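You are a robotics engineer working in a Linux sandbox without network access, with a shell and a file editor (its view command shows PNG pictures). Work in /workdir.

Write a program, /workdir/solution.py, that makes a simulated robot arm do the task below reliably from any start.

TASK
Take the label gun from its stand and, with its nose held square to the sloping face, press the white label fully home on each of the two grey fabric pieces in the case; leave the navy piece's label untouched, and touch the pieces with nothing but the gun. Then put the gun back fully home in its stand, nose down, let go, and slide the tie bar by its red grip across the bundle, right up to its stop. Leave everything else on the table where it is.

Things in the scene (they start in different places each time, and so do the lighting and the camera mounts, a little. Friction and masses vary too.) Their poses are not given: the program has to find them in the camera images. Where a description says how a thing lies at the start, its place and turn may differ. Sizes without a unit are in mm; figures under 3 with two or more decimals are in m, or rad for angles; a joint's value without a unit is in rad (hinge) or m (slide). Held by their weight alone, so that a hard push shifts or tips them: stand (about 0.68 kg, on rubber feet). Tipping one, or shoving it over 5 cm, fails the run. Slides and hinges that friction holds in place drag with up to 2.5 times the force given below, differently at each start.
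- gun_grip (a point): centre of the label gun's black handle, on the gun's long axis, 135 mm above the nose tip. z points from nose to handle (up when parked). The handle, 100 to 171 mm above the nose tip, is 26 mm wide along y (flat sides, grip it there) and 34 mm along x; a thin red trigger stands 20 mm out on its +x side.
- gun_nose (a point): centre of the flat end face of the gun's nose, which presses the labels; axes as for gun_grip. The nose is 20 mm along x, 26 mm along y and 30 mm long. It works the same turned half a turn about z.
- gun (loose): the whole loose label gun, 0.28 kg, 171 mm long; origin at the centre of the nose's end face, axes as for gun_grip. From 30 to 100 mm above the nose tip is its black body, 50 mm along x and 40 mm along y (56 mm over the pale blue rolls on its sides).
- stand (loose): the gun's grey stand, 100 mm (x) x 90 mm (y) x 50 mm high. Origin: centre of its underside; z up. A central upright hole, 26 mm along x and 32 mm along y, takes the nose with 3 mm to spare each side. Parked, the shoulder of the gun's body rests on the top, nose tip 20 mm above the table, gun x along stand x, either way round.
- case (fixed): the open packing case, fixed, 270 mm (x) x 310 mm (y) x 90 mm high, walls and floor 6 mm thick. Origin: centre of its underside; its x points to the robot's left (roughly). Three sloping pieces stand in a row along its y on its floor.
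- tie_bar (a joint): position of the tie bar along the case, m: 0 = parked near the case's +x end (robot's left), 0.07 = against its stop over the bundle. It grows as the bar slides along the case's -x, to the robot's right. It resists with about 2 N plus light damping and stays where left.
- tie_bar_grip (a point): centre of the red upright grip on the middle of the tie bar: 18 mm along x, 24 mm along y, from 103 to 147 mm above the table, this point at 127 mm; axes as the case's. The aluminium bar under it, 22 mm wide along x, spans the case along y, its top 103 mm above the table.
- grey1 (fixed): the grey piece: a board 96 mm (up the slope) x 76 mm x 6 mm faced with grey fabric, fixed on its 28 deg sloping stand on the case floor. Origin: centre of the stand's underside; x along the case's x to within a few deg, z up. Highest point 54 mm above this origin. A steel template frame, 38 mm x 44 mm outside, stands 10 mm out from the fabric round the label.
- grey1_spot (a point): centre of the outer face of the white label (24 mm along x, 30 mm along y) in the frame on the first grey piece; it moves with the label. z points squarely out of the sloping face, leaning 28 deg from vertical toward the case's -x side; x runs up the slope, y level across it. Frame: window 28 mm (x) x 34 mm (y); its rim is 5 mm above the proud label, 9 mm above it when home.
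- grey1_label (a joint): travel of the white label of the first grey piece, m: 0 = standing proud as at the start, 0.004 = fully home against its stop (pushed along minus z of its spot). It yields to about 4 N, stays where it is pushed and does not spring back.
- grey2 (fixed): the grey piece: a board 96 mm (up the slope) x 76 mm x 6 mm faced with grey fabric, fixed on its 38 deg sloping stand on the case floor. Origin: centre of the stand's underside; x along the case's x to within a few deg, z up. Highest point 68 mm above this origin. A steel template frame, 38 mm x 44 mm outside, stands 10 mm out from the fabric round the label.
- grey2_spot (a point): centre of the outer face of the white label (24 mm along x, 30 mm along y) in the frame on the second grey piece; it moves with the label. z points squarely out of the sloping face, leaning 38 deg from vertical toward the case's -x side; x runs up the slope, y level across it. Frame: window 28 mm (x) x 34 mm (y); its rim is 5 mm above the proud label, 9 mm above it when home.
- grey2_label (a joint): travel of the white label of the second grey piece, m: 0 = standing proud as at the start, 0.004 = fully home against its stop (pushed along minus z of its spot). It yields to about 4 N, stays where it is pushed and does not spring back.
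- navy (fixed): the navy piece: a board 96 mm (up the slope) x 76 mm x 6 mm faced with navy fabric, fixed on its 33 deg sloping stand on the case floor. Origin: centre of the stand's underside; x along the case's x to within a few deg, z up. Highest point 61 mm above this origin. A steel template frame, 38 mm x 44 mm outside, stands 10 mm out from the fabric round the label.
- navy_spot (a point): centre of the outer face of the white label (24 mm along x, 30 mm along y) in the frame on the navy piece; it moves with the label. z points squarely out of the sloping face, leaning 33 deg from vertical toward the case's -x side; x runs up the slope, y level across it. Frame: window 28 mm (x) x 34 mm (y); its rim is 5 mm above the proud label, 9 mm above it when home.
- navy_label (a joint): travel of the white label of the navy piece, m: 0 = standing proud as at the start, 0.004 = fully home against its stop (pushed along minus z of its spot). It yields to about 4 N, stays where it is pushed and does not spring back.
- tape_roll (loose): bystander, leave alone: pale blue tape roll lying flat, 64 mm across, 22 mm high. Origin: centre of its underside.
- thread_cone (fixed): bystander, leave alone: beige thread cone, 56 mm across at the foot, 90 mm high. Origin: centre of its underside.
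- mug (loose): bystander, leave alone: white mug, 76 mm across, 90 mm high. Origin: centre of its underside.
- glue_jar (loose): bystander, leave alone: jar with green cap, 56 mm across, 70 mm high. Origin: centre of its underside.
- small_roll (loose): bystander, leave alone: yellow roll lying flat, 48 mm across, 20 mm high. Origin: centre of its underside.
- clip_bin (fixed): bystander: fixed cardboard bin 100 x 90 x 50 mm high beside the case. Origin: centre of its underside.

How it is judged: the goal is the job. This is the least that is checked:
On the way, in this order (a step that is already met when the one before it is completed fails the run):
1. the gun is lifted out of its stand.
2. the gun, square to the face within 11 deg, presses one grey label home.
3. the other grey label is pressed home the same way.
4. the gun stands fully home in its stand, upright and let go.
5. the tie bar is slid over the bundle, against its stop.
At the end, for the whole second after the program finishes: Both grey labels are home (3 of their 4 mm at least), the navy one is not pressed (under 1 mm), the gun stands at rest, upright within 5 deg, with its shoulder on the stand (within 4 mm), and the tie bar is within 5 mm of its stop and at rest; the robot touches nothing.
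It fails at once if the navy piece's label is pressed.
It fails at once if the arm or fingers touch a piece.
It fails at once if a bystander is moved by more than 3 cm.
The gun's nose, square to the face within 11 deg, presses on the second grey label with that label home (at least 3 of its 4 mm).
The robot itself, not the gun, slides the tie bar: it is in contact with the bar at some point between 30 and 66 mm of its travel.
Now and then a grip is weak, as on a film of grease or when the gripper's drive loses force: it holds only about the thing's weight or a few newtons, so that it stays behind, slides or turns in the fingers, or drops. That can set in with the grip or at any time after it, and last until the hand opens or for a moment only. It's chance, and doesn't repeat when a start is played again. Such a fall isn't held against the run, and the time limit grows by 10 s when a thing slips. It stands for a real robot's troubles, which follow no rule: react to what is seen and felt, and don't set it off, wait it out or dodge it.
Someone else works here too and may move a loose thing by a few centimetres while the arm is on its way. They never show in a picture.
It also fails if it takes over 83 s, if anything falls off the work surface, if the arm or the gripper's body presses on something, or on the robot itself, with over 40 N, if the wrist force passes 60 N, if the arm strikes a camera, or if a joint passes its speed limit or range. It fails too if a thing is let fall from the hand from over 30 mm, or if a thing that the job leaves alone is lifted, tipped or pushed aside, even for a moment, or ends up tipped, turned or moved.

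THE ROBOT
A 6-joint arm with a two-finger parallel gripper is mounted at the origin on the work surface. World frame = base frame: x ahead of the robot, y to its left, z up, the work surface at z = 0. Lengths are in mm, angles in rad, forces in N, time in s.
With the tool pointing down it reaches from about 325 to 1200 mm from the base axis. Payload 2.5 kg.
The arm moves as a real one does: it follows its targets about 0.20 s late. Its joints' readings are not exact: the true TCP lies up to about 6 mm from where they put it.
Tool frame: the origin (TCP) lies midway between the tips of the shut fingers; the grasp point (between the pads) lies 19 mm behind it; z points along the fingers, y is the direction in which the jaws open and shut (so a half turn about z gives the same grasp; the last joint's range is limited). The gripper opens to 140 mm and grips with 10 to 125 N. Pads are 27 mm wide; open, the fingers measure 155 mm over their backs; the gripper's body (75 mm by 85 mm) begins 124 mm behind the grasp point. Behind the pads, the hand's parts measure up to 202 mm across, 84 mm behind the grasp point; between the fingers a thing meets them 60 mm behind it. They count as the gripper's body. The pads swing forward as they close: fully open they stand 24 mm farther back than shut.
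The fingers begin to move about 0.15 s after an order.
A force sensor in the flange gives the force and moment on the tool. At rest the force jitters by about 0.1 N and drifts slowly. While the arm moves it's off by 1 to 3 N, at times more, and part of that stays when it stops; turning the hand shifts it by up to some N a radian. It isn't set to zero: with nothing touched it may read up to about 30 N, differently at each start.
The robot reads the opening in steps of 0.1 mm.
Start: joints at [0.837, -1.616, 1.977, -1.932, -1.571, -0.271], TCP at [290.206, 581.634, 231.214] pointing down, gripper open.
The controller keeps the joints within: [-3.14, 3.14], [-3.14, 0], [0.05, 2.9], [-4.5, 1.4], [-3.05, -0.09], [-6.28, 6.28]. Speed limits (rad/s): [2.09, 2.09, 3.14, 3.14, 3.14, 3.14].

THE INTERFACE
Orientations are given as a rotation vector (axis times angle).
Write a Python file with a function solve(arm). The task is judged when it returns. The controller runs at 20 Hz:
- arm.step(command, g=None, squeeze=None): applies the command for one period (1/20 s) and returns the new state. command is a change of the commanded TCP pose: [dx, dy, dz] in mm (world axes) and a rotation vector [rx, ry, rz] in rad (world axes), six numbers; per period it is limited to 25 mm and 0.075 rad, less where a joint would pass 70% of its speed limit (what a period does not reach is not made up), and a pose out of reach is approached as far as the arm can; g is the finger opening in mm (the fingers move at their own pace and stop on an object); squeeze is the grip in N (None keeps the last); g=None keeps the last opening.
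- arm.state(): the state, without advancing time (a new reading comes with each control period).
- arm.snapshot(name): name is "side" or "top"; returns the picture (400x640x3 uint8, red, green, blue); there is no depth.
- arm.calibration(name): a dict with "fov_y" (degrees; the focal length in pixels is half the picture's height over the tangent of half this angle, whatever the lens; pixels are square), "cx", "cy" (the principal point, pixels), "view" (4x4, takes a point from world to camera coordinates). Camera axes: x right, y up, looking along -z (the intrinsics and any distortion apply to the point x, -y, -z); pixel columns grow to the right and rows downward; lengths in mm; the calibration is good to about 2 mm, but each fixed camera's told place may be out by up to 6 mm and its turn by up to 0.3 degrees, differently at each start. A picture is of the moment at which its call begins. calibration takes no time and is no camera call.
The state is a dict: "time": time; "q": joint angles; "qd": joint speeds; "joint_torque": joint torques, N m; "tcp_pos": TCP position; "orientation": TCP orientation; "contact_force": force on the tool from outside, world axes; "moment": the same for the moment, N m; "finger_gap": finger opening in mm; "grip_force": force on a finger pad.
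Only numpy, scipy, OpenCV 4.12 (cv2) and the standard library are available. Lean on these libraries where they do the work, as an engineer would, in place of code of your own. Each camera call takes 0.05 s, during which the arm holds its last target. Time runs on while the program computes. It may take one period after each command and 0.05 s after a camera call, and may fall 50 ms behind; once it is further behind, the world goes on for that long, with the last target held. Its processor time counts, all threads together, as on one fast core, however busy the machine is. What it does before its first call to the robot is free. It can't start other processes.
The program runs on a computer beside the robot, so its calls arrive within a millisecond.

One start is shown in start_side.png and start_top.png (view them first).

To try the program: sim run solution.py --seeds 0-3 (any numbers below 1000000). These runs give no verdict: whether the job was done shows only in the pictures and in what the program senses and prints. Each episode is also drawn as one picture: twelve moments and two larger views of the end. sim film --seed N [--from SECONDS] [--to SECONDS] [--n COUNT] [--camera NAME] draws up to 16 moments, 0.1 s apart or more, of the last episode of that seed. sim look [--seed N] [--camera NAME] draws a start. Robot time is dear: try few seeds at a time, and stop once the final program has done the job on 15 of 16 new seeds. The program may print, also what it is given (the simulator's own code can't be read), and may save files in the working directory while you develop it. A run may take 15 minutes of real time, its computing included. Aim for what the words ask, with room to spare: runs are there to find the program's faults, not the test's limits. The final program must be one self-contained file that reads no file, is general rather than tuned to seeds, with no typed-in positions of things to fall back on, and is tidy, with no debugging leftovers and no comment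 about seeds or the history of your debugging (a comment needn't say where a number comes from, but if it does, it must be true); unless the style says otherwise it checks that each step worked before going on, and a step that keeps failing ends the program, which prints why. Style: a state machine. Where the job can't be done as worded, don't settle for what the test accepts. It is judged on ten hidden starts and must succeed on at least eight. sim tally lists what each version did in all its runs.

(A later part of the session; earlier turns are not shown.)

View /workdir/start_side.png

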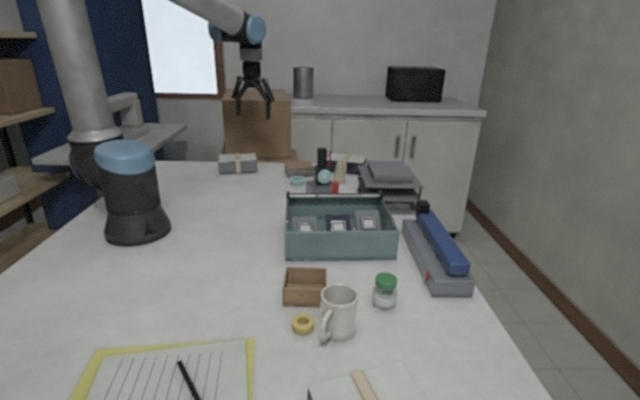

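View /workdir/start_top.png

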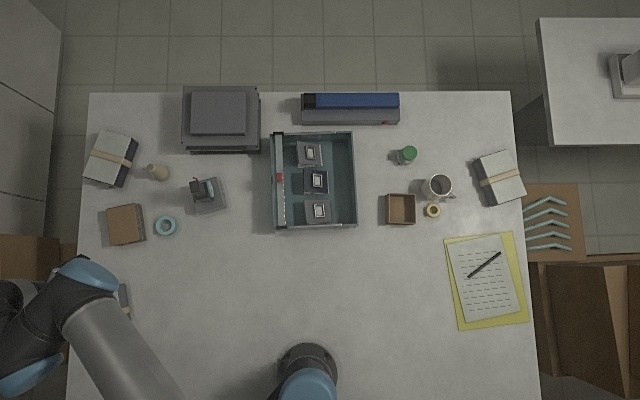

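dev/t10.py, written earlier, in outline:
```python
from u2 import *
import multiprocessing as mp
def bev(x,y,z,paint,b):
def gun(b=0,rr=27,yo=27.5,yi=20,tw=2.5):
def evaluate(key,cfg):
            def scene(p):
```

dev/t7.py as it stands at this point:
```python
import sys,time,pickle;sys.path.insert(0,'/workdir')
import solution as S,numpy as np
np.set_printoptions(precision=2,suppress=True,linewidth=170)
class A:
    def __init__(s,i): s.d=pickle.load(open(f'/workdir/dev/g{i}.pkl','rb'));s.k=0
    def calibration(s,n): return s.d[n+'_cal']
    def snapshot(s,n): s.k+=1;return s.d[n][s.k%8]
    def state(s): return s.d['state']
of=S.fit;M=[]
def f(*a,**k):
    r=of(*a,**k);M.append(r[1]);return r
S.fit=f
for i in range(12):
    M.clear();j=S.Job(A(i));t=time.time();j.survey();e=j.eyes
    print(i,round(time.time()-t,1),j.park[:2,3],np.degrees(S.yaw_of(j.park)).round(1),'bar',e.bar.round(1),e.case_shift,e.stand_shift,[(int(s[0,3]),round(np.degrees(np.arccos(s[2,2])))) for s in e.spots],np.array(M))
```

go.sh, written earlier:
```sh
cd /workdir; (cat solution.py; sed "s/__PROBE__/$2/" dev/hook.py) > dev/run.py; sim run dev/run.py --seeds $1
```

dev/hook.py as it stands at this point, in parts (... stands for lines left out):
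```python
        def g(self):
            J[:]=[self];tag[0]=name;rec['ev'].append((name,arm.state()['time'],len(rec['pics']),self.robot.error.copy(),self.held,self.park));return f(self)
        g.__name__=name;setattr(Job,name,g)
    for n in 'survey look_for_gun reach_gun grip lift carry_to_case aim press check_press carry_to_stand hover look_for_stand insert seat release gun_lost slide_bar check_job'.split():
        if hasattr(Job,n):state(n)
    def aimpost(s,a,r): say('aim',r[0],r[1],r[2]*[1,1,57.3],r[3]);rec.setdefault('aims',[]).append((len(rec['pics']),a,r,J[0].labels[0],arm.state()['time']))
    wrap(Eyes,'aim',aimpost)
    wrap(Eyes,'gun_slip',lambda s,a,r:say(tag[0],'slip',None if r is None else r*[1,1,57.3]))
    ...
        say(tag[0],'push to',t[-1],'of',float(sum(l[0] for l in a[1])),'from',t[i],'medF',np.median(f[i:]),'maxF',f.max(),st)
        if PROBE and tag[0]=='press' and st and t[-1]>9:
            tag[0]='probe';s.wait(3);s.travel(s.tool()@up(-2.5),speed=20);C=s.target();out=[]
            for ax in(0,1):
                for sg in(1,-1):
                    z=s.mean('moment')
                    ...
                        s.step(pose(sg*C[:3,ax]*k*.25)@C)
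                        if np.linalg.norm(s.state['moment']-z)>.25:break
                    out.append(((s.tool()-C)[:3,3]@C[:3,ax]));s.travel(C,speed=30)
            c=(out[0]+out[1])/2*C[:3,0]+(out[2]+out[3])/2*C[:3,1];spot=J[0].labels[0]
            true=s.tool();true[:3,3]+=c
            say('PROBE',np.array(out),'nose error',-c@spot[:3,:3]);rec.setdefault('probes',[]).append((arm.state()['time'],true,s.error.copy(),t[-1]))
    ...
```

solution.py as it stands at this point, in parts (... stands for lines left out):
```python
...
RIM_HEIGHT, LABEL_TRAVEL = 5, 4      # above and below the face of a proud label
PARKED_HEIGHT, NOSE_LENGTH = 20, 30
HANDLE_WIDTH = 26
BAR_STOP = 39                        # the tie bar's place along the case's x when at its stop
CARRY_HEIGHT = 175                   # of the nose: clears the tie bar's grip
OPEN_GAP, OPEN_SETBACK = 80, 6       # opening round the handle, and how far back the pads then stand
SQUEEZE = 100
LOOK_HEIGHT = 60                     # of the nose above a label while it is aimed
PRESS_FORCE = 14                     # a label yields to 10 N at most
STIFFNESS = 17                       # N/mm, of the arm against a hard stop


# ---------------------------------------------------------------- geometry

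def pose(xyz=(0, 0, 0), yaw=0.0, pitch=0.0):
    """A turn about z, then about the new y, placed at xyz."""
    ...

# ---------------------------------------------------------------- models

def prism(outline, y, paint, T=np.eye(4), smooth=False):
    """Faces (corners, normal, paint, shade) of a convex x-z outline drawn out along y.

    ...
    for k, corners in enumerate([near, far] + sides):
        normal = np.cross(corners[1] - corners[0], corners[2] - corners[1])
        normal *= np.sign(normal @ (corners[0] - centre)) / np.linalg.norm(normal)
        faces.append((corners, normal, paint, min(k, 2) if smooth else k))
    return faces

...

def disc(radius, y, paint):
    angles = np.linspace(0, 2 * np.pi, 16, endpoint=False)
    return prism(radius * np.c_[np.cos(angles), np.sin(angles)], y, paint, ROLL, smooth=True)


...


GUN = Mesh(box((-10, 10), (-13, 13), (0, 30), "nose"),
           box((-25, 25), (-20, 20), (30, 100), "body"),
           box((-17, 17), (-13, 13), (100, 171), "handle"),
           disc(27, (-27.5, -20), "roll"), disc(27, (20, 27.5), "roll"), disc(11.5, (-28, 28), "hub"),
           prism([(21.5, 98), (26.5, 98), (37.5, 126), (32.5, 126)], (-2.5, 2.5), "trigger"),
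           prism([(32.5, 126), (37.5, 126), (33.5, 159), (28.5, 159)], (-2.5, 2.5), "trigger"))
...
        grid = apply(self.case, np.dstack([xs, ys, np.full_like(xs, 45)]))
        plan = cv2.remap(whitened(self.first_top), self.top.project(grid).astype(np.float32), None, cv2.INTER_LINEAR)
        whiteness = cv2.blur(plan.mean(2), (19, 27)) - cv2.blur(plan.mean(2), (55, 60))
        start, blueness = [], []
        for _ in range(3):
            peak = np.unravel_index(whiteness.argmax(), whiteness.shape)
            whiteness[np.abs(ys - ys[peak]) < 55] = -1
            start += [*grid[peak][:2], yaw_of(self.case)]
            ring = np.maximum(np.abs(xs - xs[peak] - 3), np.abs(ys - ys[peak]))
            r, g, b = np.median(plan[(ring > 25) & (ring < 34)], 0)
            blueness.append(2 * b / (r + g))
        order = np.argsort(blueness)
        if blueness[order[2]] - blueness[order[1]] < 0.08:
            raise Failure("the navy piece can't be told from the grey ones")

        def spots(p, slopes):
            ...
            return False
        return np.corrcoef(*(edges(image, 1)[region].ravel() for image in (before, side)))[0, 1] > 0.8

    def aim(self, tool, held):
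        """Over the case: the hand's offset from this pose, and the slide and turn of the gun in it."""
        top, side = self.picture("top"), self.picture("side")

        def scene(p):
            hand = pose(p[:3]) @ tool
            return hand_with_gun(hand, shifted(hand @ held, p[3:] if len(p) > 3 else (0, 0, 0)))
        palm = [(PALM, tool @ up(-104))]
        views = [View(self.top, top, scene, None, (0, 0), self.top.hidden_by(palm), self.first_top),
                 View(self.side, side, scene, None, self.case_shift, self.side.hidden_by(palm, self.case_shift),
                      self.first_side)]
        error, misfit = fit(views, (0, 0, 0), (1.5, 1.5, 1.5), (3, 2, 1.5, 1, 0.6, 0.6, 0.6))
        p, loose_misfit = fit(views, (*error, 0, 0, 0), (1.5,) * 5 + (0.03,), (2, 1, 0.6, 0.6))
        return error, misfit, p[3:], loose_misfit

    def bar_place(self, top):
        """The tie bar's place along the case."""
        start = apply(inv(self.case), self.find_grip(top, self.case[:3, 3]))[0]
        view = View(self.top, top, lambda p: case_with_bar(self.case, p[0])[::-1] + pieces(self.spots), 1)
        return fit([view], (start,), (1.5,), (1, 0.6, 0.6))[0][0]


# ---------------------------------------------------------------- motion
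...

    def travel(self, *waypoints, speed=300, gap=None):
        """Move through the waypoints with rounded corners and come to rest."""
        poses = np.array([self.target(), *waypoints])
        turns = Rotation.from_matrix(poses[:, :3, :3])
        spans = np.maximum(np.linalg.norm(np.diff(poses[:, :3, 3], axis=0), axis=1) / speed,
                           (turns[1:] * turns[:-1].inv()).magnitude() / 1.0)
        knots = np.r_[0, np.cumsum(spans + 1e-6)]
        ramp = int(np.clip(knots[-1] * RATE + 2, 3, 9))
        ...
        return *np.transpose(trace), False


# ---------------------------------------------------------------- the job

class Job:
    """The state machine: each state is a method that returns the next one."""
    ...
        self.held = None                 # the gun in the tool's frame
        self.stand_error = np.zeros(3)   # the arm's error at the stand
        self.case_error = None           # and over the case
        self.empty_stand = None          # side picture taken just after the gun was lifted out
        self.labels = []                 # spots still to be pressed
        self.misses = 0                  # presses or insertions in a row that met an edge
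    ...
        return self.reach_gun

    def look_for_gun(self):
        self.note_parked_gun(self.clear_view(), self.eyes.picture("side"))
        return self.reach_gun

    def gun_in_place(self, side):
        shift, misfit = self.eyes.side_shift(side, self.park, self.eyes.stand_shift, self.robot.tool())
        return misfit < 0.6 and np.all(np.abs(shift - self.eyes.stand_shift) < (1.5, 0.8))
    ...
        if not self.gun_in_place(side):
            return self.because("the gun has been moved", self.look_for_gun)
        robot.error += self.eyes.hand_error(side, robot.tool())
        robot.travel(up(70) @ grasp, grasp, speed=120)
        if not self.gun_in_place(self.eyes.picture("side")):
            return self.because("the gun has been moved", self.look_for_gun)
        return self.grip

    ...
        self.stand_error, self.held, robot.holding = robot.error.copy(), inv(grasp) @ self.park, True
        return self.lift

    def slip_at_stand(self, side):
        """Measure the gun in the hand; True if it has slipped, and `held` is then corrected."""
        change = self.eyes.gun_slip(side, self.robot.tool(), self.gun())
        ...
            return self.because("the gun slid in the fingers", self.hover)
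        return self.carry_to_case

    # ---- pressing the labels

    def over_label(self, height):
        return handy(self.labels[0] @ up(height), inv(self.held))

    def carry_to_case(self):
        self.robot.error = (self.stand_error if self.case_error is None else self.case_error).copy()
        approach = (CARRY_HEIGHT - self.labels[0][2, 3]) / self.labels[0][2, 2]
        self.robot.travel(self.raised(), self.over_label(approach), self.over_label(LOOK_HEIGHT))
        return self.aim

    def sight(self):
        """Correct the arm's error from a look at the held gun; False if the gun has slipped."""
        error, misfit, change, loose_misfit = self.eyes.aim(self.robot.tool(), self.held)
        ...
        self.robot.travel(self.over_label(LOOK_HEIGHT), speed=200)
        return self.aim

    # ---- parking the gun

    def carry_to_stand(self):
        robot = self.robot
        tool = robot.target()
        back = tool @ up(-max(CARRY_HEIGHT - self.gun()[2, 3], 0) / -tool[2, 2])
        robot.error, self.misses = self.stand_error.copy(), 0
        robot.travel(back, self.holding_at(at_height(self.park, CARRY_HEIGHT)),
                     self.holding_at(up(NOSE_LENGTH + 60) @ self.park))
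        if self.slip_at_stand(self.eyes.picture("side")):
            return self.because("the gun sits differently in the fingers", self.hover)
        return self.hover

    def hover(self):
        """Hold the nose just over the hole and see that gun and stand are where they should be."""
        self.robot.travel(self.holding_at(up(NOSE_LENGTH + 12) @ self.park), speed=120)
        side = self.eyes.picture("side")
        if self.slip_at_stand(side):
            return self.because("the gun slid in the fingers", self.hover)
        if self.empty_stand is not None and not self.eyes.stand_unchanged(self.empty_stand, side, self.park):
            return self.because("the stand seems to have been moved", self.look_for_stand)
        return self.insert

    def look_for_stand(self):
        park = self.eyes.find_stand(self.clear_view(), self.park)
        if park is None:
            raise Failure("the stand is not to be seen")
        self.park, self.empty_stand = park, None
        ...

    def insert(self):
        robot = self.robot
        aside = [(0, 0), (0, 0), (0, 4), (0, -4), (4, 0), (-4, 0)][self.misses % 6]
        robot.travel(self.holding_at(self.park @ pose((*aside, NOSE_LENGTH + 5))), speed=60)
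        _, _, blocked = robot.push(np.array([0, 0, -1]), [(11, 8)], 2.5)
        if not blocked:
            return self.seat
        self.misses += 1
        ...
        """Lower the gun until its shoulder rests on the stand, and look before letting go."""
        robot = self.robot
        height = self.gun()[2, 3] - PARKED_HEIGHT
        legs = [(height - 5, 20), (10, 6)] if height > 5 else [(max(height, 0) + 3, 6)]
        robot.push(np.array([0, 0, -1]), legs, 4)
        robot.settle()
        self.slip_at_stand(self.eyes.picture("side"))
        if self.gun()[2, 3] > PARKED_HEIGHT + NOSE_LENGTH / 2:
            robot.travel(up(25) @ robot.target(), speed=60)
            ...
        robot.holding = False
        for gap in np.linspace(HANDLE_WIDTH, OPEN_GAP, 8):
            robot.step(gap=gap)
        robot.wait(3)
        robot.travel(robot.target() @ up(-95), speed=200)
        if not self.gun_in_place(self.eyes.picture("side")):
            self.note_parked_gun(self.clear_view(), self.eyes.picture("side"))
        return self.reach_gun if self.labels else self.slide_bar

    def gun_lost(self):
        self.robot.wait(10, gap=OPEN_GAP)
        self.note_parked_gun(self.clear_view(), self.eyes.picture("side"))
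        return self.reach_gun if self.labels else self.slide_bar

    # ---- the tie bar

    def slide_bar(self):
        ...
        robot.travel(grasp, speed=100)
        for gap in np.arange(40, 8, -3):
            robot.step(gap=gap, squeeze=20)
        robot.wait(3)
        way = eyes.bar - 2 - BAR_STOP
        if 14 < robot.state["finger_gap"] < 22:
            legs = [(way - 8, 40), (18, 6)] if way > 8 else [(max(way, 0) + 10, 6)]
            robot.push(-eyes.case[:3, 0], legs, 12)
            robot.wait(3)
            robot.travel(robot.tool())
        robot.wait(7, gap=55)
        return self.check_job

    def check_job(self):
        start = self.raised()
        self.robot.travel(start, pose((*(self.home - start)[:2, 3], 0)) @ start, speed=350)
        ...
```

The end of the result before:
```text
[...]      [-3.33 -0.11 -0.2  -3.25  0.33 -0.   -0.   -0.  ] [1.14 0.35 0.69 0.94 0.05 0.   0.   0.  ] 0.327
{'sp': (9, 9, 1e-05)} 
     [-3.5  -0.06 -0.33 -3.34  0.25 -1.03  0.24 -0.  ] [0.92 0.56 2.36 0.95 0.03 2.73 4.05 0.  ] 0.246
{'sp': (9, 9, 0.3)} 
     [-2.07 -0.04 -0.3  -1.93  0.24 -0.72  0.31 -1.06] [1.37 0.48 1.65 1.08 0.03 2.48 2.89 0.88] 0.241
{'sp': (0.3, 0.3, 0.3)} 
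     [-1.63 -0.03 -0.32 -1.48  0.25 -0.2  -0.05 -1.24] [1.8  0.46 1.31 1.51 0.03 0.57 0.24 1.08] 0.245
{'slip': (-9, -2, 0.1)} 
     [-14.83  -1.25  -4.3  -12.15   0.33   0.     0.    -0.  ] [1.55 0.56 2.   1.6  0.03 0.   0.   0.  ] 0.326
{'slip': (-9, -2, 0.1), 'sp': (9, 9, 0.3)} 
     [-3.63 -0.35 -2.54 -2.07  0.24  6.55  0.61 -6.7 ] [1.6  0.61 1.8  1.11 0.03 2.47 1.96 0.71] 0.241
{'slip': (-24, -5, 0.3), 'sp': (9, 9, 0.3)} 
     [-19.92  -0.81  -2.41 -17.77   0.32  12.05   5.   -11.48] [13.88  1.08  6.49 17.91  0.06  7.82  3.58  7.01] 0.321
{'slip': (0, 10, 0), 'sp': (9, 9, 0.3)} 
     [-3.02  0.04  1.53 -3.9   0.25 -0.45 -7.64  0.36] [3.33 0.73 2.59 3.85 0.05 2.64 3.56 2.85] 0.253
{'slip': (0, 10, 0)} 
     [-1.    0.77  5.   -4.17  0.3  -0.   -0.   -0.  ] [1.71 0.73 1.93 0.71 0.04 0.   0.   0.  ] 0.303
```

```bash
cd /workdir/dev; cat > t11.py <<'E'
from t10 import *
g=dict(b=3,rr=26.3,yo=26.7)
for c in [dict(cut=70),dict(cut=85),dict(cut=104),dict(cut=70,sp=(9,9,.3)),dict(cut=70,sp=(.5,.5,.3)),dict(cut=104,sp=(9,9,.3)),dict(cut=104,sp=(1,1,.3))]:
    report(dict(c,g=g))
    if 'sp' in c:report(dict(c,g=g,slip=(-5.5,0,.1)))
for sl in((-5.5,0,.1),(-16,-2,.3),(-28,-7,.5),(0,-15,0)):report(dict(cut=70,g=g,slip=sl))
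E
OMP_NUM_THREADS=1 python3 t11.py
```

```text
{'cut': 70, 'g': {'b': 3, 'rr': 26.3, 'yo': 26.7}} 
     [-2.68 -0.11 -0.43 -2.33  0.2   0.   -0.   -0.  ] [0.86 0.45 1.08 0.79 0.04 0.   0.   0.  ] 0.197
{'cut': 85, 'g': {'b': 3, 'rr': 26.3, 'yo': 26.7}} 
     [-2.45 -0.08 -0.14 -2.32  0.21 -0.   -0.   -0.  ] [1.27 0.52 1.17 0.82 0.04 0.   0.   0.  ] 0.206
{'cut': 104, 'g': {'b': 3, 'rr': 26.3, 'yo': 26.7}} 
     [-2.62 -0.04 -0.39 -2.39  0.22 -0.   -0.   -0.  ] [1.34 0.49 1.13 0.7  0.03 0.   0.   0.  ] 0.223
{'cut': 70, 'sp': (9, 9, 0.3), 'g': {'b': 3, 'rr': 26.3, 'yo': 26.7}} 
     [-0.67 -0.07 -0.08 -0.55  0.19 -0.7   3.84 -1.7 ] [1.51 0.61 1.41 1.2  0.03 4.04 4.57 0.83] 0.186
{'cut': 70, 'sp': (9, 9, 0.3), 'g': {'b': 3, 'rr': 26.3, 'yo': 26.7}, 'slip': (-5.5, 0, 0.1)} 
     [-0.71 -0.1  -0.27 -0.49  0.19  4.34  3.84 -7.48] [1.56 0.6  1.42 1.24 0.04 3.59 3.39 0.87] 0.186
{'cut': 70, 'sp': (0.5, 0.5, 0.3), 'g': {'b': 3, 'rr': 26.3, 'yo': 26.7}} 
     [-0.66 -0.14 -0.49 -0.3   0.19 -0.03  0.18 -1.86] [1.55 0.52 1.05 1.21 0.04 1.01 0.33 0.97] 0.189
{'cut': 70, 'sp': (0.5, 0.5, 0.3), 'g': {'b': 3, 'rr': 26.3, 'yo': 26.7}, 'slip': (-5.5, 0, 0.1)} 
     [-2.05 -0.53 -2.64 -0.47  0.19  0.78  0.29 -7.46] [1.23 0.66 2.11 1.15 0.03 1.06 0.54 0.88] 0.194
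{'cut': 104, 'sp': (9, 9, 0.3), 'g': {'b': 3, 'rr': 26.3, 'yo': 26.7}} 
     [-1.16 -0.02 -0.04 -1.05  0.21 -0.23  0.58 -1.18] [1.53 0.5  1.42 0.92 0.03 2.22 2.71 0.42] 0.209
{'cut': 104, 'sp': (9, 9, 0.3), 'g': {'b': 3, 'rr': 26.3, 'yo': 26.7}, 'slip': (-5.5, 0, 0.1)} 
     [-1.58 -0.14 -0.44 -1.18  0.21  4.86  0.5  -6.88] [1.33 0.52 1.19 0.78 0.04 2.24 2.87 0.37] 0.209
{'cut': 104, 'sp': (1, 1, 0.3), 'g': {'b': 3, 'rr': 26.3, 'yo': 26.7}} 
     [-1.23 -0.06 -0.24 -1.02  0.21 -0.17  0.32 -1.18] [1.52 0.49 1.07 1.06 0.03 1.79 1.66 0.51] 0.209
{'cut': 104, 'sp': (1, 1, 0.3), 'g': {'b': 3, 'rr': 26.3, 'yo': 26.7}, 'slip': (-5.5, 0, 0.1)} 
     [-1.96 -0.17 -0.97 -1.27  0.21  3.84  0.13 -6.87] [1.32 0.56 0.77 0.82 0.04 2.03 1.91 0.5 ] 0.208
{'cut': 70, 'g': {'b': 3, 'rr': 26.3, 'yo': 26.7}, 'slip': (-5.5, 0, 0.1)} 
     [-10.14  -0.49  -1.74  -9.15   0.25   0.     0.    -0.  ] [2.11 0.76 1.93 1.34 0.02 0.   0.   0.  ] 0.253
{'cut': 70, 'g': {'b': 3, 'rr': 26.3, 'yo': 26.7}, 'slip': (-16, -2, 0.3)} 
     [-28.93  -1.35  -4.52 -25.59   0.38   0.     0.    -0.  ] [2.77 1.25 4.79 4.73 0.04 0.   0.   0.  ] 0.379
{'cut': 70, 'g': {'b': 3, 'rr': 26.3, 'yo': 26.7}, 'slip': (-28, -7, 0.5)} 
     [-58.02  -1.35   5.39 -61.38   0.55   0.     0.    -0.  ] [4.12 2.48 6.14 5.74 0.08 0.   0.   0.  ] 0.55
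{'cut': 70, 'g': {'b': 3, 'rr': 26.3, 'yo': 26.7}, 'slip': (0, -15, 0)} 
     [-4.18 -0.65 -6.03 -0.3   0.24  0.    0.   -0.  ] [2.57 0.82 3.39 3.77 0.05 0.   0.   0.  ] 0.243
```

```bash
cd /workdir; python3 - <<'E'
s=open('solution.py').read()
def rep(a,b):
    global s
    assert s.count(a)==1,(s.count(a),a);s=s.replace(a,b)
def between(a,b,new):
    global s
    i=s.index(a);j=s.index(b,i);s=s[:i]+new+s[j:]
rep("BAR_STOP = 39 ","BAR_STOP = 40 ")
rep('''PRESS_FORCE = 14 ''','''HOVER_HEIGHT = NOSE_LENGTH + 30      # of the gun above its parked place while it is looked at
PRESS_FORCE = 14 ''')
rep('''STIFFNESS = 17                       # N/mm, of the arm against a hard stop
''','''STIFFNESS = 17                       # N/mm, of the arm against a hard stop
# Over the case the model fit puts the nose too far down the slope, and sees a gun that sits
# straight in the hand as slightly turned. Both were measured; the first by feeling out the frame.
AIM_BIAS, TURN_BIAS = -2.5, -0.02
''')
rep('''def prism(outline, y, paint, T=np.eye(4), smooth=False):''','''def prism(outline, y, paint, T=np.eye(4), shades=None):''')
rep("paint, min(k, 2) if smooth else k))","paint, shades[k] if shades else k))")
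rep("y, paint, ROLL, smooth=True)","y, paint, ROLL, [0, 1] + [2] * len(angles))")
rep('''def disc(''','''def rounded_box(x, y, z, paint, bevel=3):
    (x0, x1), (z0, z1) = x, z
    outline = [(x0 + bevel, z0), (x1 - bevel, z0), (x1, z0 + bevel), (x1, z1 - bevel),
               (x1 - bevel, z1), (x0 + bevel, z1), (x0, z1 - bevel), (x0, z0 + bevel)]
    return prism(outline, y, paint, shades=[0, 1, 5, 2, 3, 3, 3, 4, 5, 5])


def disc(''')
rep('''           box((-25, 25), (-20, 20), (30, 100), "body"),
           box((-17, 17), (-13, 13), (100, 171), "handle"),
           disc(27, (-27.5, -20), "roll"), disc(27, (20, 27.5), "roll"), disc(11.5, (-28, 28), "hub"),''','''           rounded_box((-25, 25), (-20, 20), (30, 100), "body"),
           rounded_box((-17, 17), (-13, 13), (98, 171), "handle"),
           disc(26.3, (-26.7, -20), "roll"), disc(26.3, (20, 26.7), "roll"), disc(11.5, (-27.2, 27.2), "hub"),''')
rep("start, blueness = [], []","start, naviness = [], []")
between("            blueness.append(","            raise Failure(\"the navy",'''            naviness.append(np.log(np.median(plan[ring < 9]) / r) + 3 * np.log(b / r))   # dark beside its label, and blue
        order = np.argsort(naviness)
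        if naviness[order[2]] - naviness[order[1]] < 0.2:
''')
rep("r, g, b = np.median(plan[(ring","r, _, b = np.median(plan[(ring")
between("    def aim(self, tool, held):","    def bar_place",'''    def aim(self, tool, held):
        """Over the case: the hand's offset from this pose, and whether the gun still sits in it as `held` says."""
        top, side = self.picture("top"), self.picture("side")

        def views(scene, palm_depth):
            palm = [(PALM, tool @ up(-palm_depth))]
            return [View(camera, image, scene, None, shift, camera.hidden_by(palm, shift), backdrop)
                    for camera, image, shift, backdrop in ((self.top, top, (0, 0), self.first_top),
                                                           (self.side, side, self.case_shift, self.first_side))]

        def scene(offset, change=(0, 0, 0)):
            hand = pose(offset) @ tool
            return hand_with_gun(hand, shifted(hand @ held, change))
        error, misfit = fit(views(scene, 70), (0, 0, 0), (1.5, 1.5, 1.5), (3, 2, 1.5, 1, 0.6, 0.6, 0.6))
        p, _ = fit(views(lambda p: scene(p[:3], p[3:]), 104), (*error, 0, 0, 0), (1.5,) * 5 + (0.03,),
                   (2, 1.5, 1, 0.6, 0.6), spread=np.array([99, 99, 99, 2, 2, 0.3]))
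        up_slope = np.sign((tool @ held)[2, 0])
        slip = np.abs(p[3:] - (0, 0, up_slope * TURN_BIAS))
        return error, misfit < 0.45 and np.all(slip < (7, 8, 0.045))

''')
rep('''        self.empty_stand = None  ''','''        self.rest_reading = np.zeros(3)  # what the look at the stand reads for a gun that has not slipped
        self.suspect = False             # the gun may hang differently from what `held` says
        self.empty_stand = None  ''')
rep('''        robot.travel(up(70) @ grasp, grasp, speed=120)
        if not self.gun_in_place(self.eyes.picture("side")):
''','''        return self.straddle

    def straddle(self):
        self.robot.travel(handy(self.park, GRASP), speed=130)
        if not self.gun_in_place(self.eyes.picture("side")):
''')
between("    def slip_at_stand","    # ---- pressing",'''    def read_slip(self, side):
        change = self.eyes.gun_slip(side, self.robot.tool(), self.gun())
        if change is None:
            raise Failure("the gun is not to be seen in the hand")
        return change

    def note_slip(self, change):
        """Correct `held` if the change is more than the look's own scatter; True if it is."""
        if np.all(np.abs(change) < (2.2, 3, 0.04)):
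            return False
        self.held = shifted(self.held, change)
        return True

    def lift(self):
        self.robot.travel(self.holding_at(up(HOVER_HEIGHT) @ self.park), speed=100)
        side = self.eyes.picture("side")
        change = self.read_slip(side)
        # Lifting can't push the gun up into the hand, so that much of the reading is the look's own offset.
        self.rest_reading = np.array([0, max(change[1], 0), 0])
        self.misses, self.suspect, self.empty_stand = 0, False, None
        if not self.note_slip(change - self.rest_reading):
            self.empty_stand = side
            return self.carry_to_case
        if self.gun()[2, 3] < PARKED_HEIGHT + NOSE_LENGTH - 3:
            return self.because("the gun stayed behind in its stand", self.seat)
        return self.because("the gun slid in the fingers", self.hover)

''')
between("    def over_label","    def carry_to_case",'''    def over_label(self, height, aside=(0, 0)):
        return handy(self.labels[0] @ pose((aside[0] + AIM_BIAS, aside[1], height)), inv(self.held))

''')
between("    def sight(self)","    # ---- parking",'''    def sight(self, tolerance):
        """Correct the arm's error from a look at the held gun; False if the gun has slipped."""
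        error, firm = self.eyes.aim(self.robot.tool(), self.held)
        if not firm or np.linalg.norm(error) > (14 if self.case_error is None else tolerance):
            return False
        self.robot.error += error
        self.case_error = self.robot.error.copy()
        return True

    def take_anew(self, reason):
        """Put the gun back in its stand, which straightens it, to take it with a fresh grip."""
        self.suspect = True
        return self.because(reason, self.carry_to_stand)

    def aim(self):
        return self.press if self.sight(7) else self.take_anew("the gun has slipped in the fingers")

    def press(self):
        """Push square to the face. A label gives way and then meets its stop; the frame's rim stops the nose early."""
        robot, start = self.robot, RIM_HEIGHT + 4
        aside = PRESS_TRIES[self.misses]
        robot.travel(self.over_label(start + 15, aside), self.over_label(start, aside), speed=100)
        travel, _, stopped = robot.push(-self.labels[0][:3, 2], [(start + LABEL_TRAVEL + 6, 6)], PRESS_FORCE)
        on_rim = stopped and travel[-1] - start < (LABEL_TRAVEL - RIM_HEIGHT) / 2
        if stopped and not on_rim:
            robot.wait(6)
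        self.misses = self.misses + 1 if on_rim else 0
        if on_rim and 1 < self.misses < len(PRESS_TRIES):
            robot.travel(robot.target() @ up(-6), speed=60)
            return self.because("the nose met the frame again", self.press)
        robot.travel(robot.target() @ up(-15), self.over_label(LOOK_HEIGHT), speed=130)
        if self.misses == len(PRESS_TRIES):
            return self.take_anew("the nose does not find the frame's window")
        if on_rim:
            return self.because("the nose met the frame", self.aim)
        return self.check_press if stopped else self.take_anew("the gun gave way in the fingers")

    def check_press(self):
        """The stop that was felt was the label's only if the gun has kept its place in the hand."""
        if not self.sight(3.5):
            return self.take_anew("the gun slipped while pressing")
        self.labels.pop(0)
        if not self.labels:
            return self.carry_to_stand
        self.robot.travel(self.over_label(LOOK_HEIGHT), speed=200)
        return self.aim

''')
rep("AIM_BIAS, TURN_BIAS = -2.5, -0.02\n","""AIM_BIAS, TURN_BIAS = -2.5, -0.02
# Offsets (x, y) tried in turn when the nose meets the label's frame, or the top of the stand.
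PRESS_TRIES = [(0, 0), (-2.5, 0), (3, 0), (0, 3), (0, -3)]
INSERT_TRIES = [(0, 0), (0, 0), (0, 4), (0, -4), (4, 0), (-4, 0)]
""")
between("    def carry_to_stand","    def look_for_stand",'''    def carry_to_stand(self):
        robot = self.robot
        slack = 40 if self.suspect else 0
        robot.error, self.misses = self.stand_error.copy(), 0
        tool = robot.target()
        back = tool @ up(max(CARRY_HEIGHT + slack - self.gun()[2, 3], 0) / tool[2, 2])
        robot.travel(back, self.holding_at(at_height(self.park, CARRY_HEIGHT + slack)),
                     self.holding_at(up(HOVER_HEIGHT + slack) @ self.park))
        if self.suspect:
            self.note_slip(self.read_slip(self.eyes.picture("side")) - self.rest_reading)
        return self.hover

    def hover(self):
        """Hold the gun upright over the hole and see that gun and stand are where they should be."""
        self.robot.travel(self.holding_at(up(HOVER_HEIGHT) @ self.park), speed=130)
        side = self.eyes.picture("side")
        change = self.read_slip(side) - self.rest_reading
        if self.note_slip(change) and np.any(np.abs(change) > (6, 10, 0.07)):
            return self.because("the gun has moved in the fingers", self.hover)
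        if self.empty_stand is not None and not self.eyes.stand_unchanged(self.empty_stand, side, self.park):
            return self.because("the stand seems to have been moved", self.look_for_stand)
        return self.insert

''')
rep('''        aside = [(0, 0), (0, 0), (0, 4), (0, -4), (4, 0), (-4, 0)][self.misses % 6]
        robot.travel(self.holding_at(self.park @ pose((*aside, NOSE_LENGTH + 5))), speed=60)
        _, _, blocked = robot.push(np.array([0, 0, -1]), [(11, 8)], 2.5)
''','''        aside = INSERT_TRIES[self.misses % len(INSERT_TRIES)]
        robot.travel(self.holding_at(self.park @ pose((*aside, NOSE_LENGTH + 5))), speed=80)
        _, _, blocked = robot.push(np.array([0, 0, -1]), [(11, 9)], 2.5)
''')
rep("legs = [(height - 5, 20), (10, 6)] if height > 5 else [(max(height, 0) + 3, 6)]\n        robot.push(np.array([0, 0, -1]), legs, 4)","robot.push(np.array([0, 0, -1]), legs_to(height, 18, 5, 5), 4)")
rep('''        self.slip_at_stand(self.eyes.picture("side"))
        if self.gun()[2, 3] >''','''        self.note_slip(self.read_slip(self.eyes.picture("side")))
        if self.gun()[2, 3] >''')
rep('''        robot.wait(3)
        robot.travel(robot.target() @ up(-95), speed=200)
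        if not self.gun_in_place(self.eyes.picture("side")):
            self.note_parked_gun(self.clear_view(), self.eyes.picture("side"))
        return self.reach_gun if self.labels else self.slide_bar

    def gun_lost(self):
        self.robot.wait(10, gap=OPEN_GAP)
        self.note_parked_gun(self.clear_view(), self.eyes.picture("side"))
        return self.reach_gun if self.labels else self.slide_bar
''','''        robot.wait(3)
        if self.labels:
            return self.straddle
        robot.travel(robot.target() @ up(-95), speed=200)
        return self.slide_bar if self.gun_in_place(self.eyes.picture("side")) else self.look_for_gun

    def gun_lost(self):
        self.robot.wait(10, gap=OPEN_GAP)
        if self.labels and self.gun_in_place(self.eyes.picture("side")):
            return self.reach_gun
        return self.look_for_gun
''')
rep('''        self.note_parked_gun(self.clear_view(), self.eyes.picture("side"))
        return self.reach_gun

''','''        self.note_parked_gun(self.clear_view(), self.eyes.picture("side"))
        return self.reach_gun if self.labels else self.slide_bar

''')
between("        way = eyes.bar - 2","def solve",'''        closed = False
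        if 14 < robot.state["finger_gap"] < 22:
            way = eyes.bar - 2 - BAR_STOP
            travel, _, stopped = robot.push(-eyes.case[:3, 0], legs_to(way, 45, 7, 9), 12)
            closed = stopped and abs(travel[-1] - way) < 5
            robot.wait(3)
            robot.travel(robot.tool())
        robot.wait(6, gap=55)
        robot.travel(self.raised())
        return self.finish if closed else self.look_at_bar

    def look_at_bar(self):
        tool = self.robot.target()
        self.robot.travel(pose((*(self.home - tool)[:2, 3], 0)) @ tool)
        self.eyes.bar = self.eyes.bar_place(self.eyes.picture("top"))
        if self.eyes.bar > BAR_STOP + 3:
            return self.because("the tie bar is short of its stop", self.slide_bar)
        return self.finish

    def finish(self):
        return self.because("done: both grey labels pressed, gun parked, tie bar at its stop", None)


''')
rep('''# ---------------------------------------------------------------- the job
''','''def legs_to(distance, speed, early, late):
    """Legs of a push to a stop expected at this distance: slow from `early` before it to `late` after it."""
    if distance <= early:
        return [(max(distance, 0) + late, 6)]
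    return [(distance - early, speed), (early + late, 6)]


# ---------------------------------------------------------------- the job
''')
rep('''        poses = np.array([self.target(), *waypoints])
''','''        poses = np.array([self.target(), *waypoints])
        if np.allclose(poses, poses[0], atol=1e-3):
            return
''')
open('solution.py','w').write(s)
h=open('dev/hook.py').read()
h=h.replace("gun_lost slide_bar check_job","gun_lost slide_bar look_at_bar straddle finish")
h=h.replace("say('aim',r[0],r[1],r[2]*[1,1,57.3],r[3])","say('aim',r[0],r[1],F[-2][1],F[-1][0][3:]*[1,1,57.3])")
h=h.replace("    J=[]\n","""    J=[];F=[];global fit;_f=fit
    def fit(*a,**k):
        F.append(_f(*a,**k));return F[-1]
""")
h=h.replace("k*.25)","k*.35)").replace("range(45)","range(30)").replace("for ax in(0,1):","for ax in(0,):").replace("+(out[2]+out[3])/2*C[:3,1]","")
open('dev/hook.py','w').write(h)
E
sed -i 's/^S.fit=f/S.fit=f\n_as=np.argsort\ndef asrt(x):\n    if isinstance(x,list):print("   navy",np.sort(x))\n    return _as(x)\nnp.argsort=asrt/' dev/t7.py
OMP_NUM_THREADS=1 python3 dev/t7.py; bash dev/go.sh 5-8 1
```

```text
   navy [0.95 0.96 2.45]
0 2.0 [489.65 340.99] 8.3 bar 99.3 [-1.57  0.26] [-1.8  -0.29] [(446, 33), (541, 28), (639, 38)] [0.3  0.21 0.22 0.21 0.31 0.18 0.17 0.36 0.19 0.18]
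   navy [0.7  0.71 2.31]
1 2.0 [471.12 342.29] -3.7 bar 100.6 [2.09 2.42] [2.29 1.34] [(425, 33), (522, 28), (618, 38)] [0.21 0.27 0.21 0.21 0.38 0.17 0.17 0.14 0.4  0.18]
   navy [0.6  0.7  2.02]
2 2.1 [510.49 362.1 ] -14.7 bar 107.8 [-0.95 -0.38] [-0.48 -0.21] [(578, 33), (676, 28), (488, 38)] [0.29 0.4  0.28 0.29 0.24 0.27 0.26 0.34 0.29 0.3 ]
   navy [0.59 0.69 2.3 ]
3 2.0 [562.6  256.46] -11.6 bar 103.4 [0.14 1.15] [0.85 1.91] [(662, 33), (475, 28), (570, 38)] [0.35 0.31 0.29 0.29 0.33 0.27 0.25 0.5  0.3  0.28]
   navy [0.8  0.89 2.33]
4 1.8 [462.16 243.08] 6.1 bar 103.4 [-0.46 -0.88] [-0.73 -0.94] [(639, 33), (542, 28), (446, 38)] [0.27 0.2  0.19 0.21 0.33 0.13 0.13 0.39 0.2  0.19]
   navy [0.94 1.12 2.29]
5 2.2 [546.29 301.87] -10.9 bar 103.6 [0.57 0.21] [ 0.03 -0.73] [(577, 33), (673, 28), (483, 38)] [0.34 0.21 0.2  0.2  0.49 0.13 0.13 0.14 0.48 0.17]
   navy [0.83 0.84 2.41]
6 2.1 [554.35 315.85] 12.2 bar 98.6 [-1.25 -0.45] [-1.76 -0.75] [(675, 33), (578, 28), (485, 38)] [0.38 0.27 0.22 0.23 0.39 0.19 0.19 0.44 0.18 0.2 ]
   navy [0.65 0.68 1.48]
7 1.9 [ 551.08 -319.92] -5.6 bar 96.9 [ 1.75 -0.54] [ 0.92 -2.03] [(548, 33), (454, 38), (639, 28)] [0.34 0.24 0.24 0.24 0.34 0.31 0.31 0.18 0.63 0.19]
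   navy [0.86 0.86 2.36]
8 1.8 [ 564.36 -329.05] -4.4 bar 105.7 [-0.15  1.34] [0.09 0.83] [(473, 33), (660, 38), (568, 28)] [0.35 0.23 0.22 0.22 0.46 0.2  0.2  0.11 0.34 0.14]
   navy [0.72 0.92 2.42]
9 1.9 [ 492.73 -330.13] 12.9 bar 106.1 [-4.18  0.13] [-4.3   0.66] [(444, 33), (538, 28), (636, 38)] [0.45 0.21 0.21 0.21 0.32 0.18 0.18 0.42 0.24 0.21]
   navy [0.83 0.9  1.44]
10 1.9 [508.89 374.62] 10.2 bar 106.4 [-0.45 -2.  ] [-1.24 -2.19] [(498, 33), (688, 28), (594, 38)] [0.23 0.29 0.23 0.23 0.38 0.25 0.23 0.47 0.27 0.23]
   navy [0.92 0.93 2.62]
11 2.0 [ 450.16 -343.64] -12.1 bar 100.3 [ 2.56 -1.02] [ 2.85 -1.64] [(525, 33), (436, 28), (618, 38)] [0.24 0.33 0.23 0.23 0.53 0.34 0.34 0.41 0.16 0.17]
seed 5: ran (58.01 s, 4.76 s of it while the program computed)
  peaks (forces smoothed over 0.04 s; joint_speed as a share of its limit): {'wrist_N': 23.07, 'joint_speed': 0.63}
  printed:
    key 121186
        1.3 survey shift [-0.51  0.09] 0.13
        4.3 reach_gun shift [-0.07 -0.02] 0.16
        4.3 hand [-6.11  0.   -1.46]
        6.0 straddle shift [ 0.21 -0.03] 0.17
        8.4 gripped [-6.09 -0.14 -1.46] 24.38
       10.0 lift slip [ 1.6   0.81 -1.94]
       13.8 aim [0.95 3.05 0.45] True 0.22 [-2.44 -3.31 -0.23]
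       18.0 press push to 13.95 of 19.0 from 9.69 medF 7.38 maxF 15.45 True
       22.1 PROBE [ 4.9  -3.91] nose error [-0.49 -0.    0.  ]
       24.6 aim [-0.17  0.48  0.57] True 0.22 [-2.42 -2.65 -0.63]
       26.7 aim [ 1.44  0.03 -2.93] True 0.26 [-6.25 -5.37 -0.4 ]
       31.2 press push to 15.84 of 19.0 from 11.58 medF 7.81 maxF 16.8 True
       35.1 PROBE [ 2.82 -5.66] nose error [ 1.42  0.   -0.  ]
       37.5 aim [0.21 0.02 2.5 ] True 0.25 [-3.35 -2.   -0.05]
       40.9 hover slip [ 1.6   0.62 -2.22]
       43.6 insert push to 10.9 of 11.0 from 10.9 medF -0.06 maxF 0.24 False
       45.8 seat push to 23.72 of 29.1 from 23.72 medF 6.36 maxF 6.36 True
       46.1 seat slip [-0.15  1.38 -1.54]
       48.2 release shift [-0.14  0.05] 0.17
       54.8 slide_bar push to 59.92 of 70.38 from 59.76 medF 9.31 maxF 12.77 True
    56.7 s: done: both grey labels pressed, gun parked, tie bar at its stop
    states survey@0 reach_gun@2 straddle@4 grip@6 lift@8 carry_to_case@10 aim@13 press@14 check_press@24 aim@26 press@27 check_press@37 carry_to_stand@38 hover@41 insert@41 seat@44 release@46 slide_bar@48 finish@57
seed 6: ran (61.37 s, 5.37 s of it while the program computed)
  peaks (forces smoothed over 0.04 s; joint_speed as a share of its limit): {'wrist_N': 28.8, 'joint_speed': 0.38}
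  printed:
    key 320004
        1.4 survey shift [-0.83 -1.38] 0.31
        6.2 reach_gun shift [0.07 0.04] 0.34
        6.2 hand [-3.35  0.   -2.51]
        8.0 straddle shift [0.02 0.07] 0.25
       10.4 gripped [-3.15  2.04 -2.51] 24.38
       12.1 lift slip [0.05 0.53 1.7 ]
       16.2 aim [-1.98 -0.23  0.74] True 0.18 [-1.06 -1.46 -1.89]
       20.3 press push to 13.92 of 19.0 from 9.64 medF 8.55 maxF 16.71 True
       24.3 PROBE [ 4.92 -3.21] nose error [-0.86 -0.    0.  ]
       26.8 aim [-0.97  0.17  1.55] True 0.17 [-0.71 -1.09 -2.13]
       29.4 aim [ 2.3  -0.53  1.05] True 0.21 [0.36 0.01 0.09]
       33.2 press push to 12.29 of 19.0 from 8.11 medF 4.41 maxF 14.0 True
       37.1 PROBE [ 6.63 -1.88] nose error [-2.38 -0.    0.  ]
       39.5 aim [ 0.17  0.21 -0.36] True 0.23 [-0.27  0.38 -0.3 ]
       43.5 hover slip [-0.16  0.48  1.98]
       46.1 insert push to 10.96 of 11.0 from 10.96 medF -0.2 maxF 0.4 False
       48.3 seat push to 23.73 of 29.04 from 23.73 medF 5.42 maxF 5.42 True
       48.6 seat slip [-0.06  0.48  0.37]
       50.7 release shift [ 0.15 -0.17] 0.34
       58.1 slide_bar push to 55.31 of 63.99 from 55.07 medF 9.69 maxF 14.18 True
    60.1 s: done: both grey labels pressed, gun parked, tie bar at its stop
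    states survey@0 reach_gun@2 straddle@6 grip@8 lift@10 carry_to_case@12 aim@15 press@16 check_press@26 aim@29 press@29 check_press@39 carry_to_stand@40 hover@43 insert@43 seat@46 release@49 slide_bar@51 finish@60
seed 7: ran (58.18 s, 5.38 s of it while the program computed)
  peaks (forces smoothed over 0.04 s; joint_speed as a share of its limit): {'wrist_N': 19.94, 'joint_speed': 0.59}
  printed:
    key 135558
        1.5 survey shift [-0.29 -0.32] 0.19
        4.4 reach_gun shift [ 0.01 -0.1 ] 0.18
        4.4 hand [-5.18  0.   -3.13]
        6.1 straddle shift [ 1.21 -0.14] 0.21
        8.7 gripped [-4.75 -2.   -3.13] 24.26
       10.3 lift slip [ 0.03  1.44 -0.67]
       14.1 aim [0.26 5.6  1.39] True 0.22 [ 0.23  0.24 -1.78]
       18.2 press push to 14.09 of 19.0 from 9.9 medF 7.4 maxF 15.99 True
       22.3 PROBE [ 4.86 -3.6 ] nose error [-0.63 -0.    0.  ]
       24.8 aim [-0.11  0.61  1.04] True 0.24 [-3.82  3.1  -2.61]
       27.0 aim [ 0.99 -0.97 -1.13] True 0.17 [-0.65 -4.32 -0.39]
       31.2 press push to 14.35 of 19.0 from 10.15 medF 4.52 maxF 15.71 True
       35.1 PROBE [ 4.16 -4.65] nose error [ 0.24  0.   -0.  ]
       37.7 aim [ 0.23 -0.12 -0.57] True 0.19 [-1.15 -4.97 -0.29]
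       41.0 hover slip [ 0.1   1.29 -0.76]
       43.6 insert push to 10.93 of 11.0 from 10.93 medF -0.35 maxF 0.45 False
       45.8 seat push to 23.71 of 29.07 from 23.71 medF 5.89 maxF 5.89 True
       46.4 seat slip [ 4.46 -0.09 -4.55]
       48.5 release shift [-0.03 -0.05] 0.18
       54.9 slide_bar push to 54.89 of 65.56 from 54.63 medF 7.74 maxF 12.06 True
    56.8 s: done: both grey labels pressed, gun parked, tie bar at its stop
    states survey@0 reach_gun@2 straddle@4 grip@6 lift@9 carry_to_case@10 aim@13 press@14 check_press@24 aim@26 press@27 check_press@37 carry_to_stand@38 hover@41 insert@41 seat@44 release@46 slide_bar@48 finish@57
seed 8: ran (80.41 s, 6.56 s of it while the program computed)
  peaks (forces smoothed over 0.04 s; joint_speed as a share of its limit): {'wrist_N': 19.63, 'joint_speed': 0.33}
  printed:
    key 449106
        1.4 survey shift [ 0.36 -0.26] 0.2
        6.3 reach_gun shift [-0.02 -0.02] 0.21
        6.3 hand [-1.93  0.   -2.26]
        8.1 straddle shift [-0.11 -0.04] 0.19
       10.5 gripped [-1.82  1.41 -2.26] 24.38
       12.1 lift slip [-0.    1.38  0.39]
       16.3 aim [-0.07 -4.87 -0.41] False 0.12 [-1.83 -1.06  1.7 ]
    15.5 s: the gun has slipped in the fingers
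       20.4 carry_to_stand slip [-4.49 -2.25  2.81]
       21.7 hover slip [-0.24  2.4   0.04]
       24.3 insert push to 10.96 of 11.0 from 10.96 medF -0.03 maxF 0.32 False
       26.8 seat push to 25.12 of 29.04 from 25.12 medF 5.59 maxF 5.59 True
       27.1 seat slip [-0.86  1.91  0.22]
       28.5 straddle shift [-0.29 -0.31] 0.18
       30.9 gripped [-1.88  0.63 -2.26] 24.38
       32.5 lift slip [-0.09  1.22  0.38]
       36.7 aim [-0.15 -1.82  3.4 ] True 0.12 [1.82 1.12 0.3 ]
       40.5 press push to 11.6 of 19.0 from 7.35 medF 8.86 maxF 15.18 True
       44.5 PROBE [ 5.88 -2.94] nose error [-1.47 -0.    0.  ]
       46.9 aim [ 0.07 -0.12  0.6 ] True 0.14 [1.62 0.78 0.67]
       49.0 aim [0.57 0.44 1.53] True 0.14 [ 0.93  0.16 -2.07]
       52.3 press push to 9.31 of 19.0 from 5.14 medF 4.52 maxF 14.77 True
       56.2 PROBE [ 5.95 -2.55] nose error [-1.7 -0.   0. ]
       58.7 aim [-0.4   0.58 -0.23] True 0.14 [ 0.91  0.9  -1.86]
       62.3 hover slip [-0.02  1.16  0.42]
       64.9 insert push to 10.94 of 11.0 from 10.94 medF 0.05 maxF 0.43 False
       67.2 seat push to 23.71 of 29.06 from 23.71 medF 5.74 maxF 5.74 True
       67.4 seat slip [-0.81  0.72  0.45]
       69.5 release shift [-0.22 -0.34] 0.19
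       77.1 slide_bar push to 63.17 of 72.83 from 62.94 medF 8.83 maxF 13.85 True
    79.1 s: done: both grey labels pressed, gun parked, tie bar at its stop
    states survey@0 reach_gun@2 straddle@6 grip@8 lift@10 carry_to_case@12 aim@15 carry_to_stand@16 hover@20 insert@22 seat@24 release@27 straddle@28 grip@29 lift@31 carry_to_case@33 aim@36 press@37 check_press@46 aim@48 press@49 check_press@58 carry_to_stand@59 hover@62 insert@62 seat@65 release@67 slide_bar@70 finish@79
seed 5 drawn, picture: /workdir/pics/film_23_5.png
seed 6 drawn, picture: /workdir/pics/film_23_6.png
seed 7 drawn, picture: /workdir/pics/film_23_7.png
seed 8 drawn, picture: /workdir/pics/film_23_8.png
4 run
```

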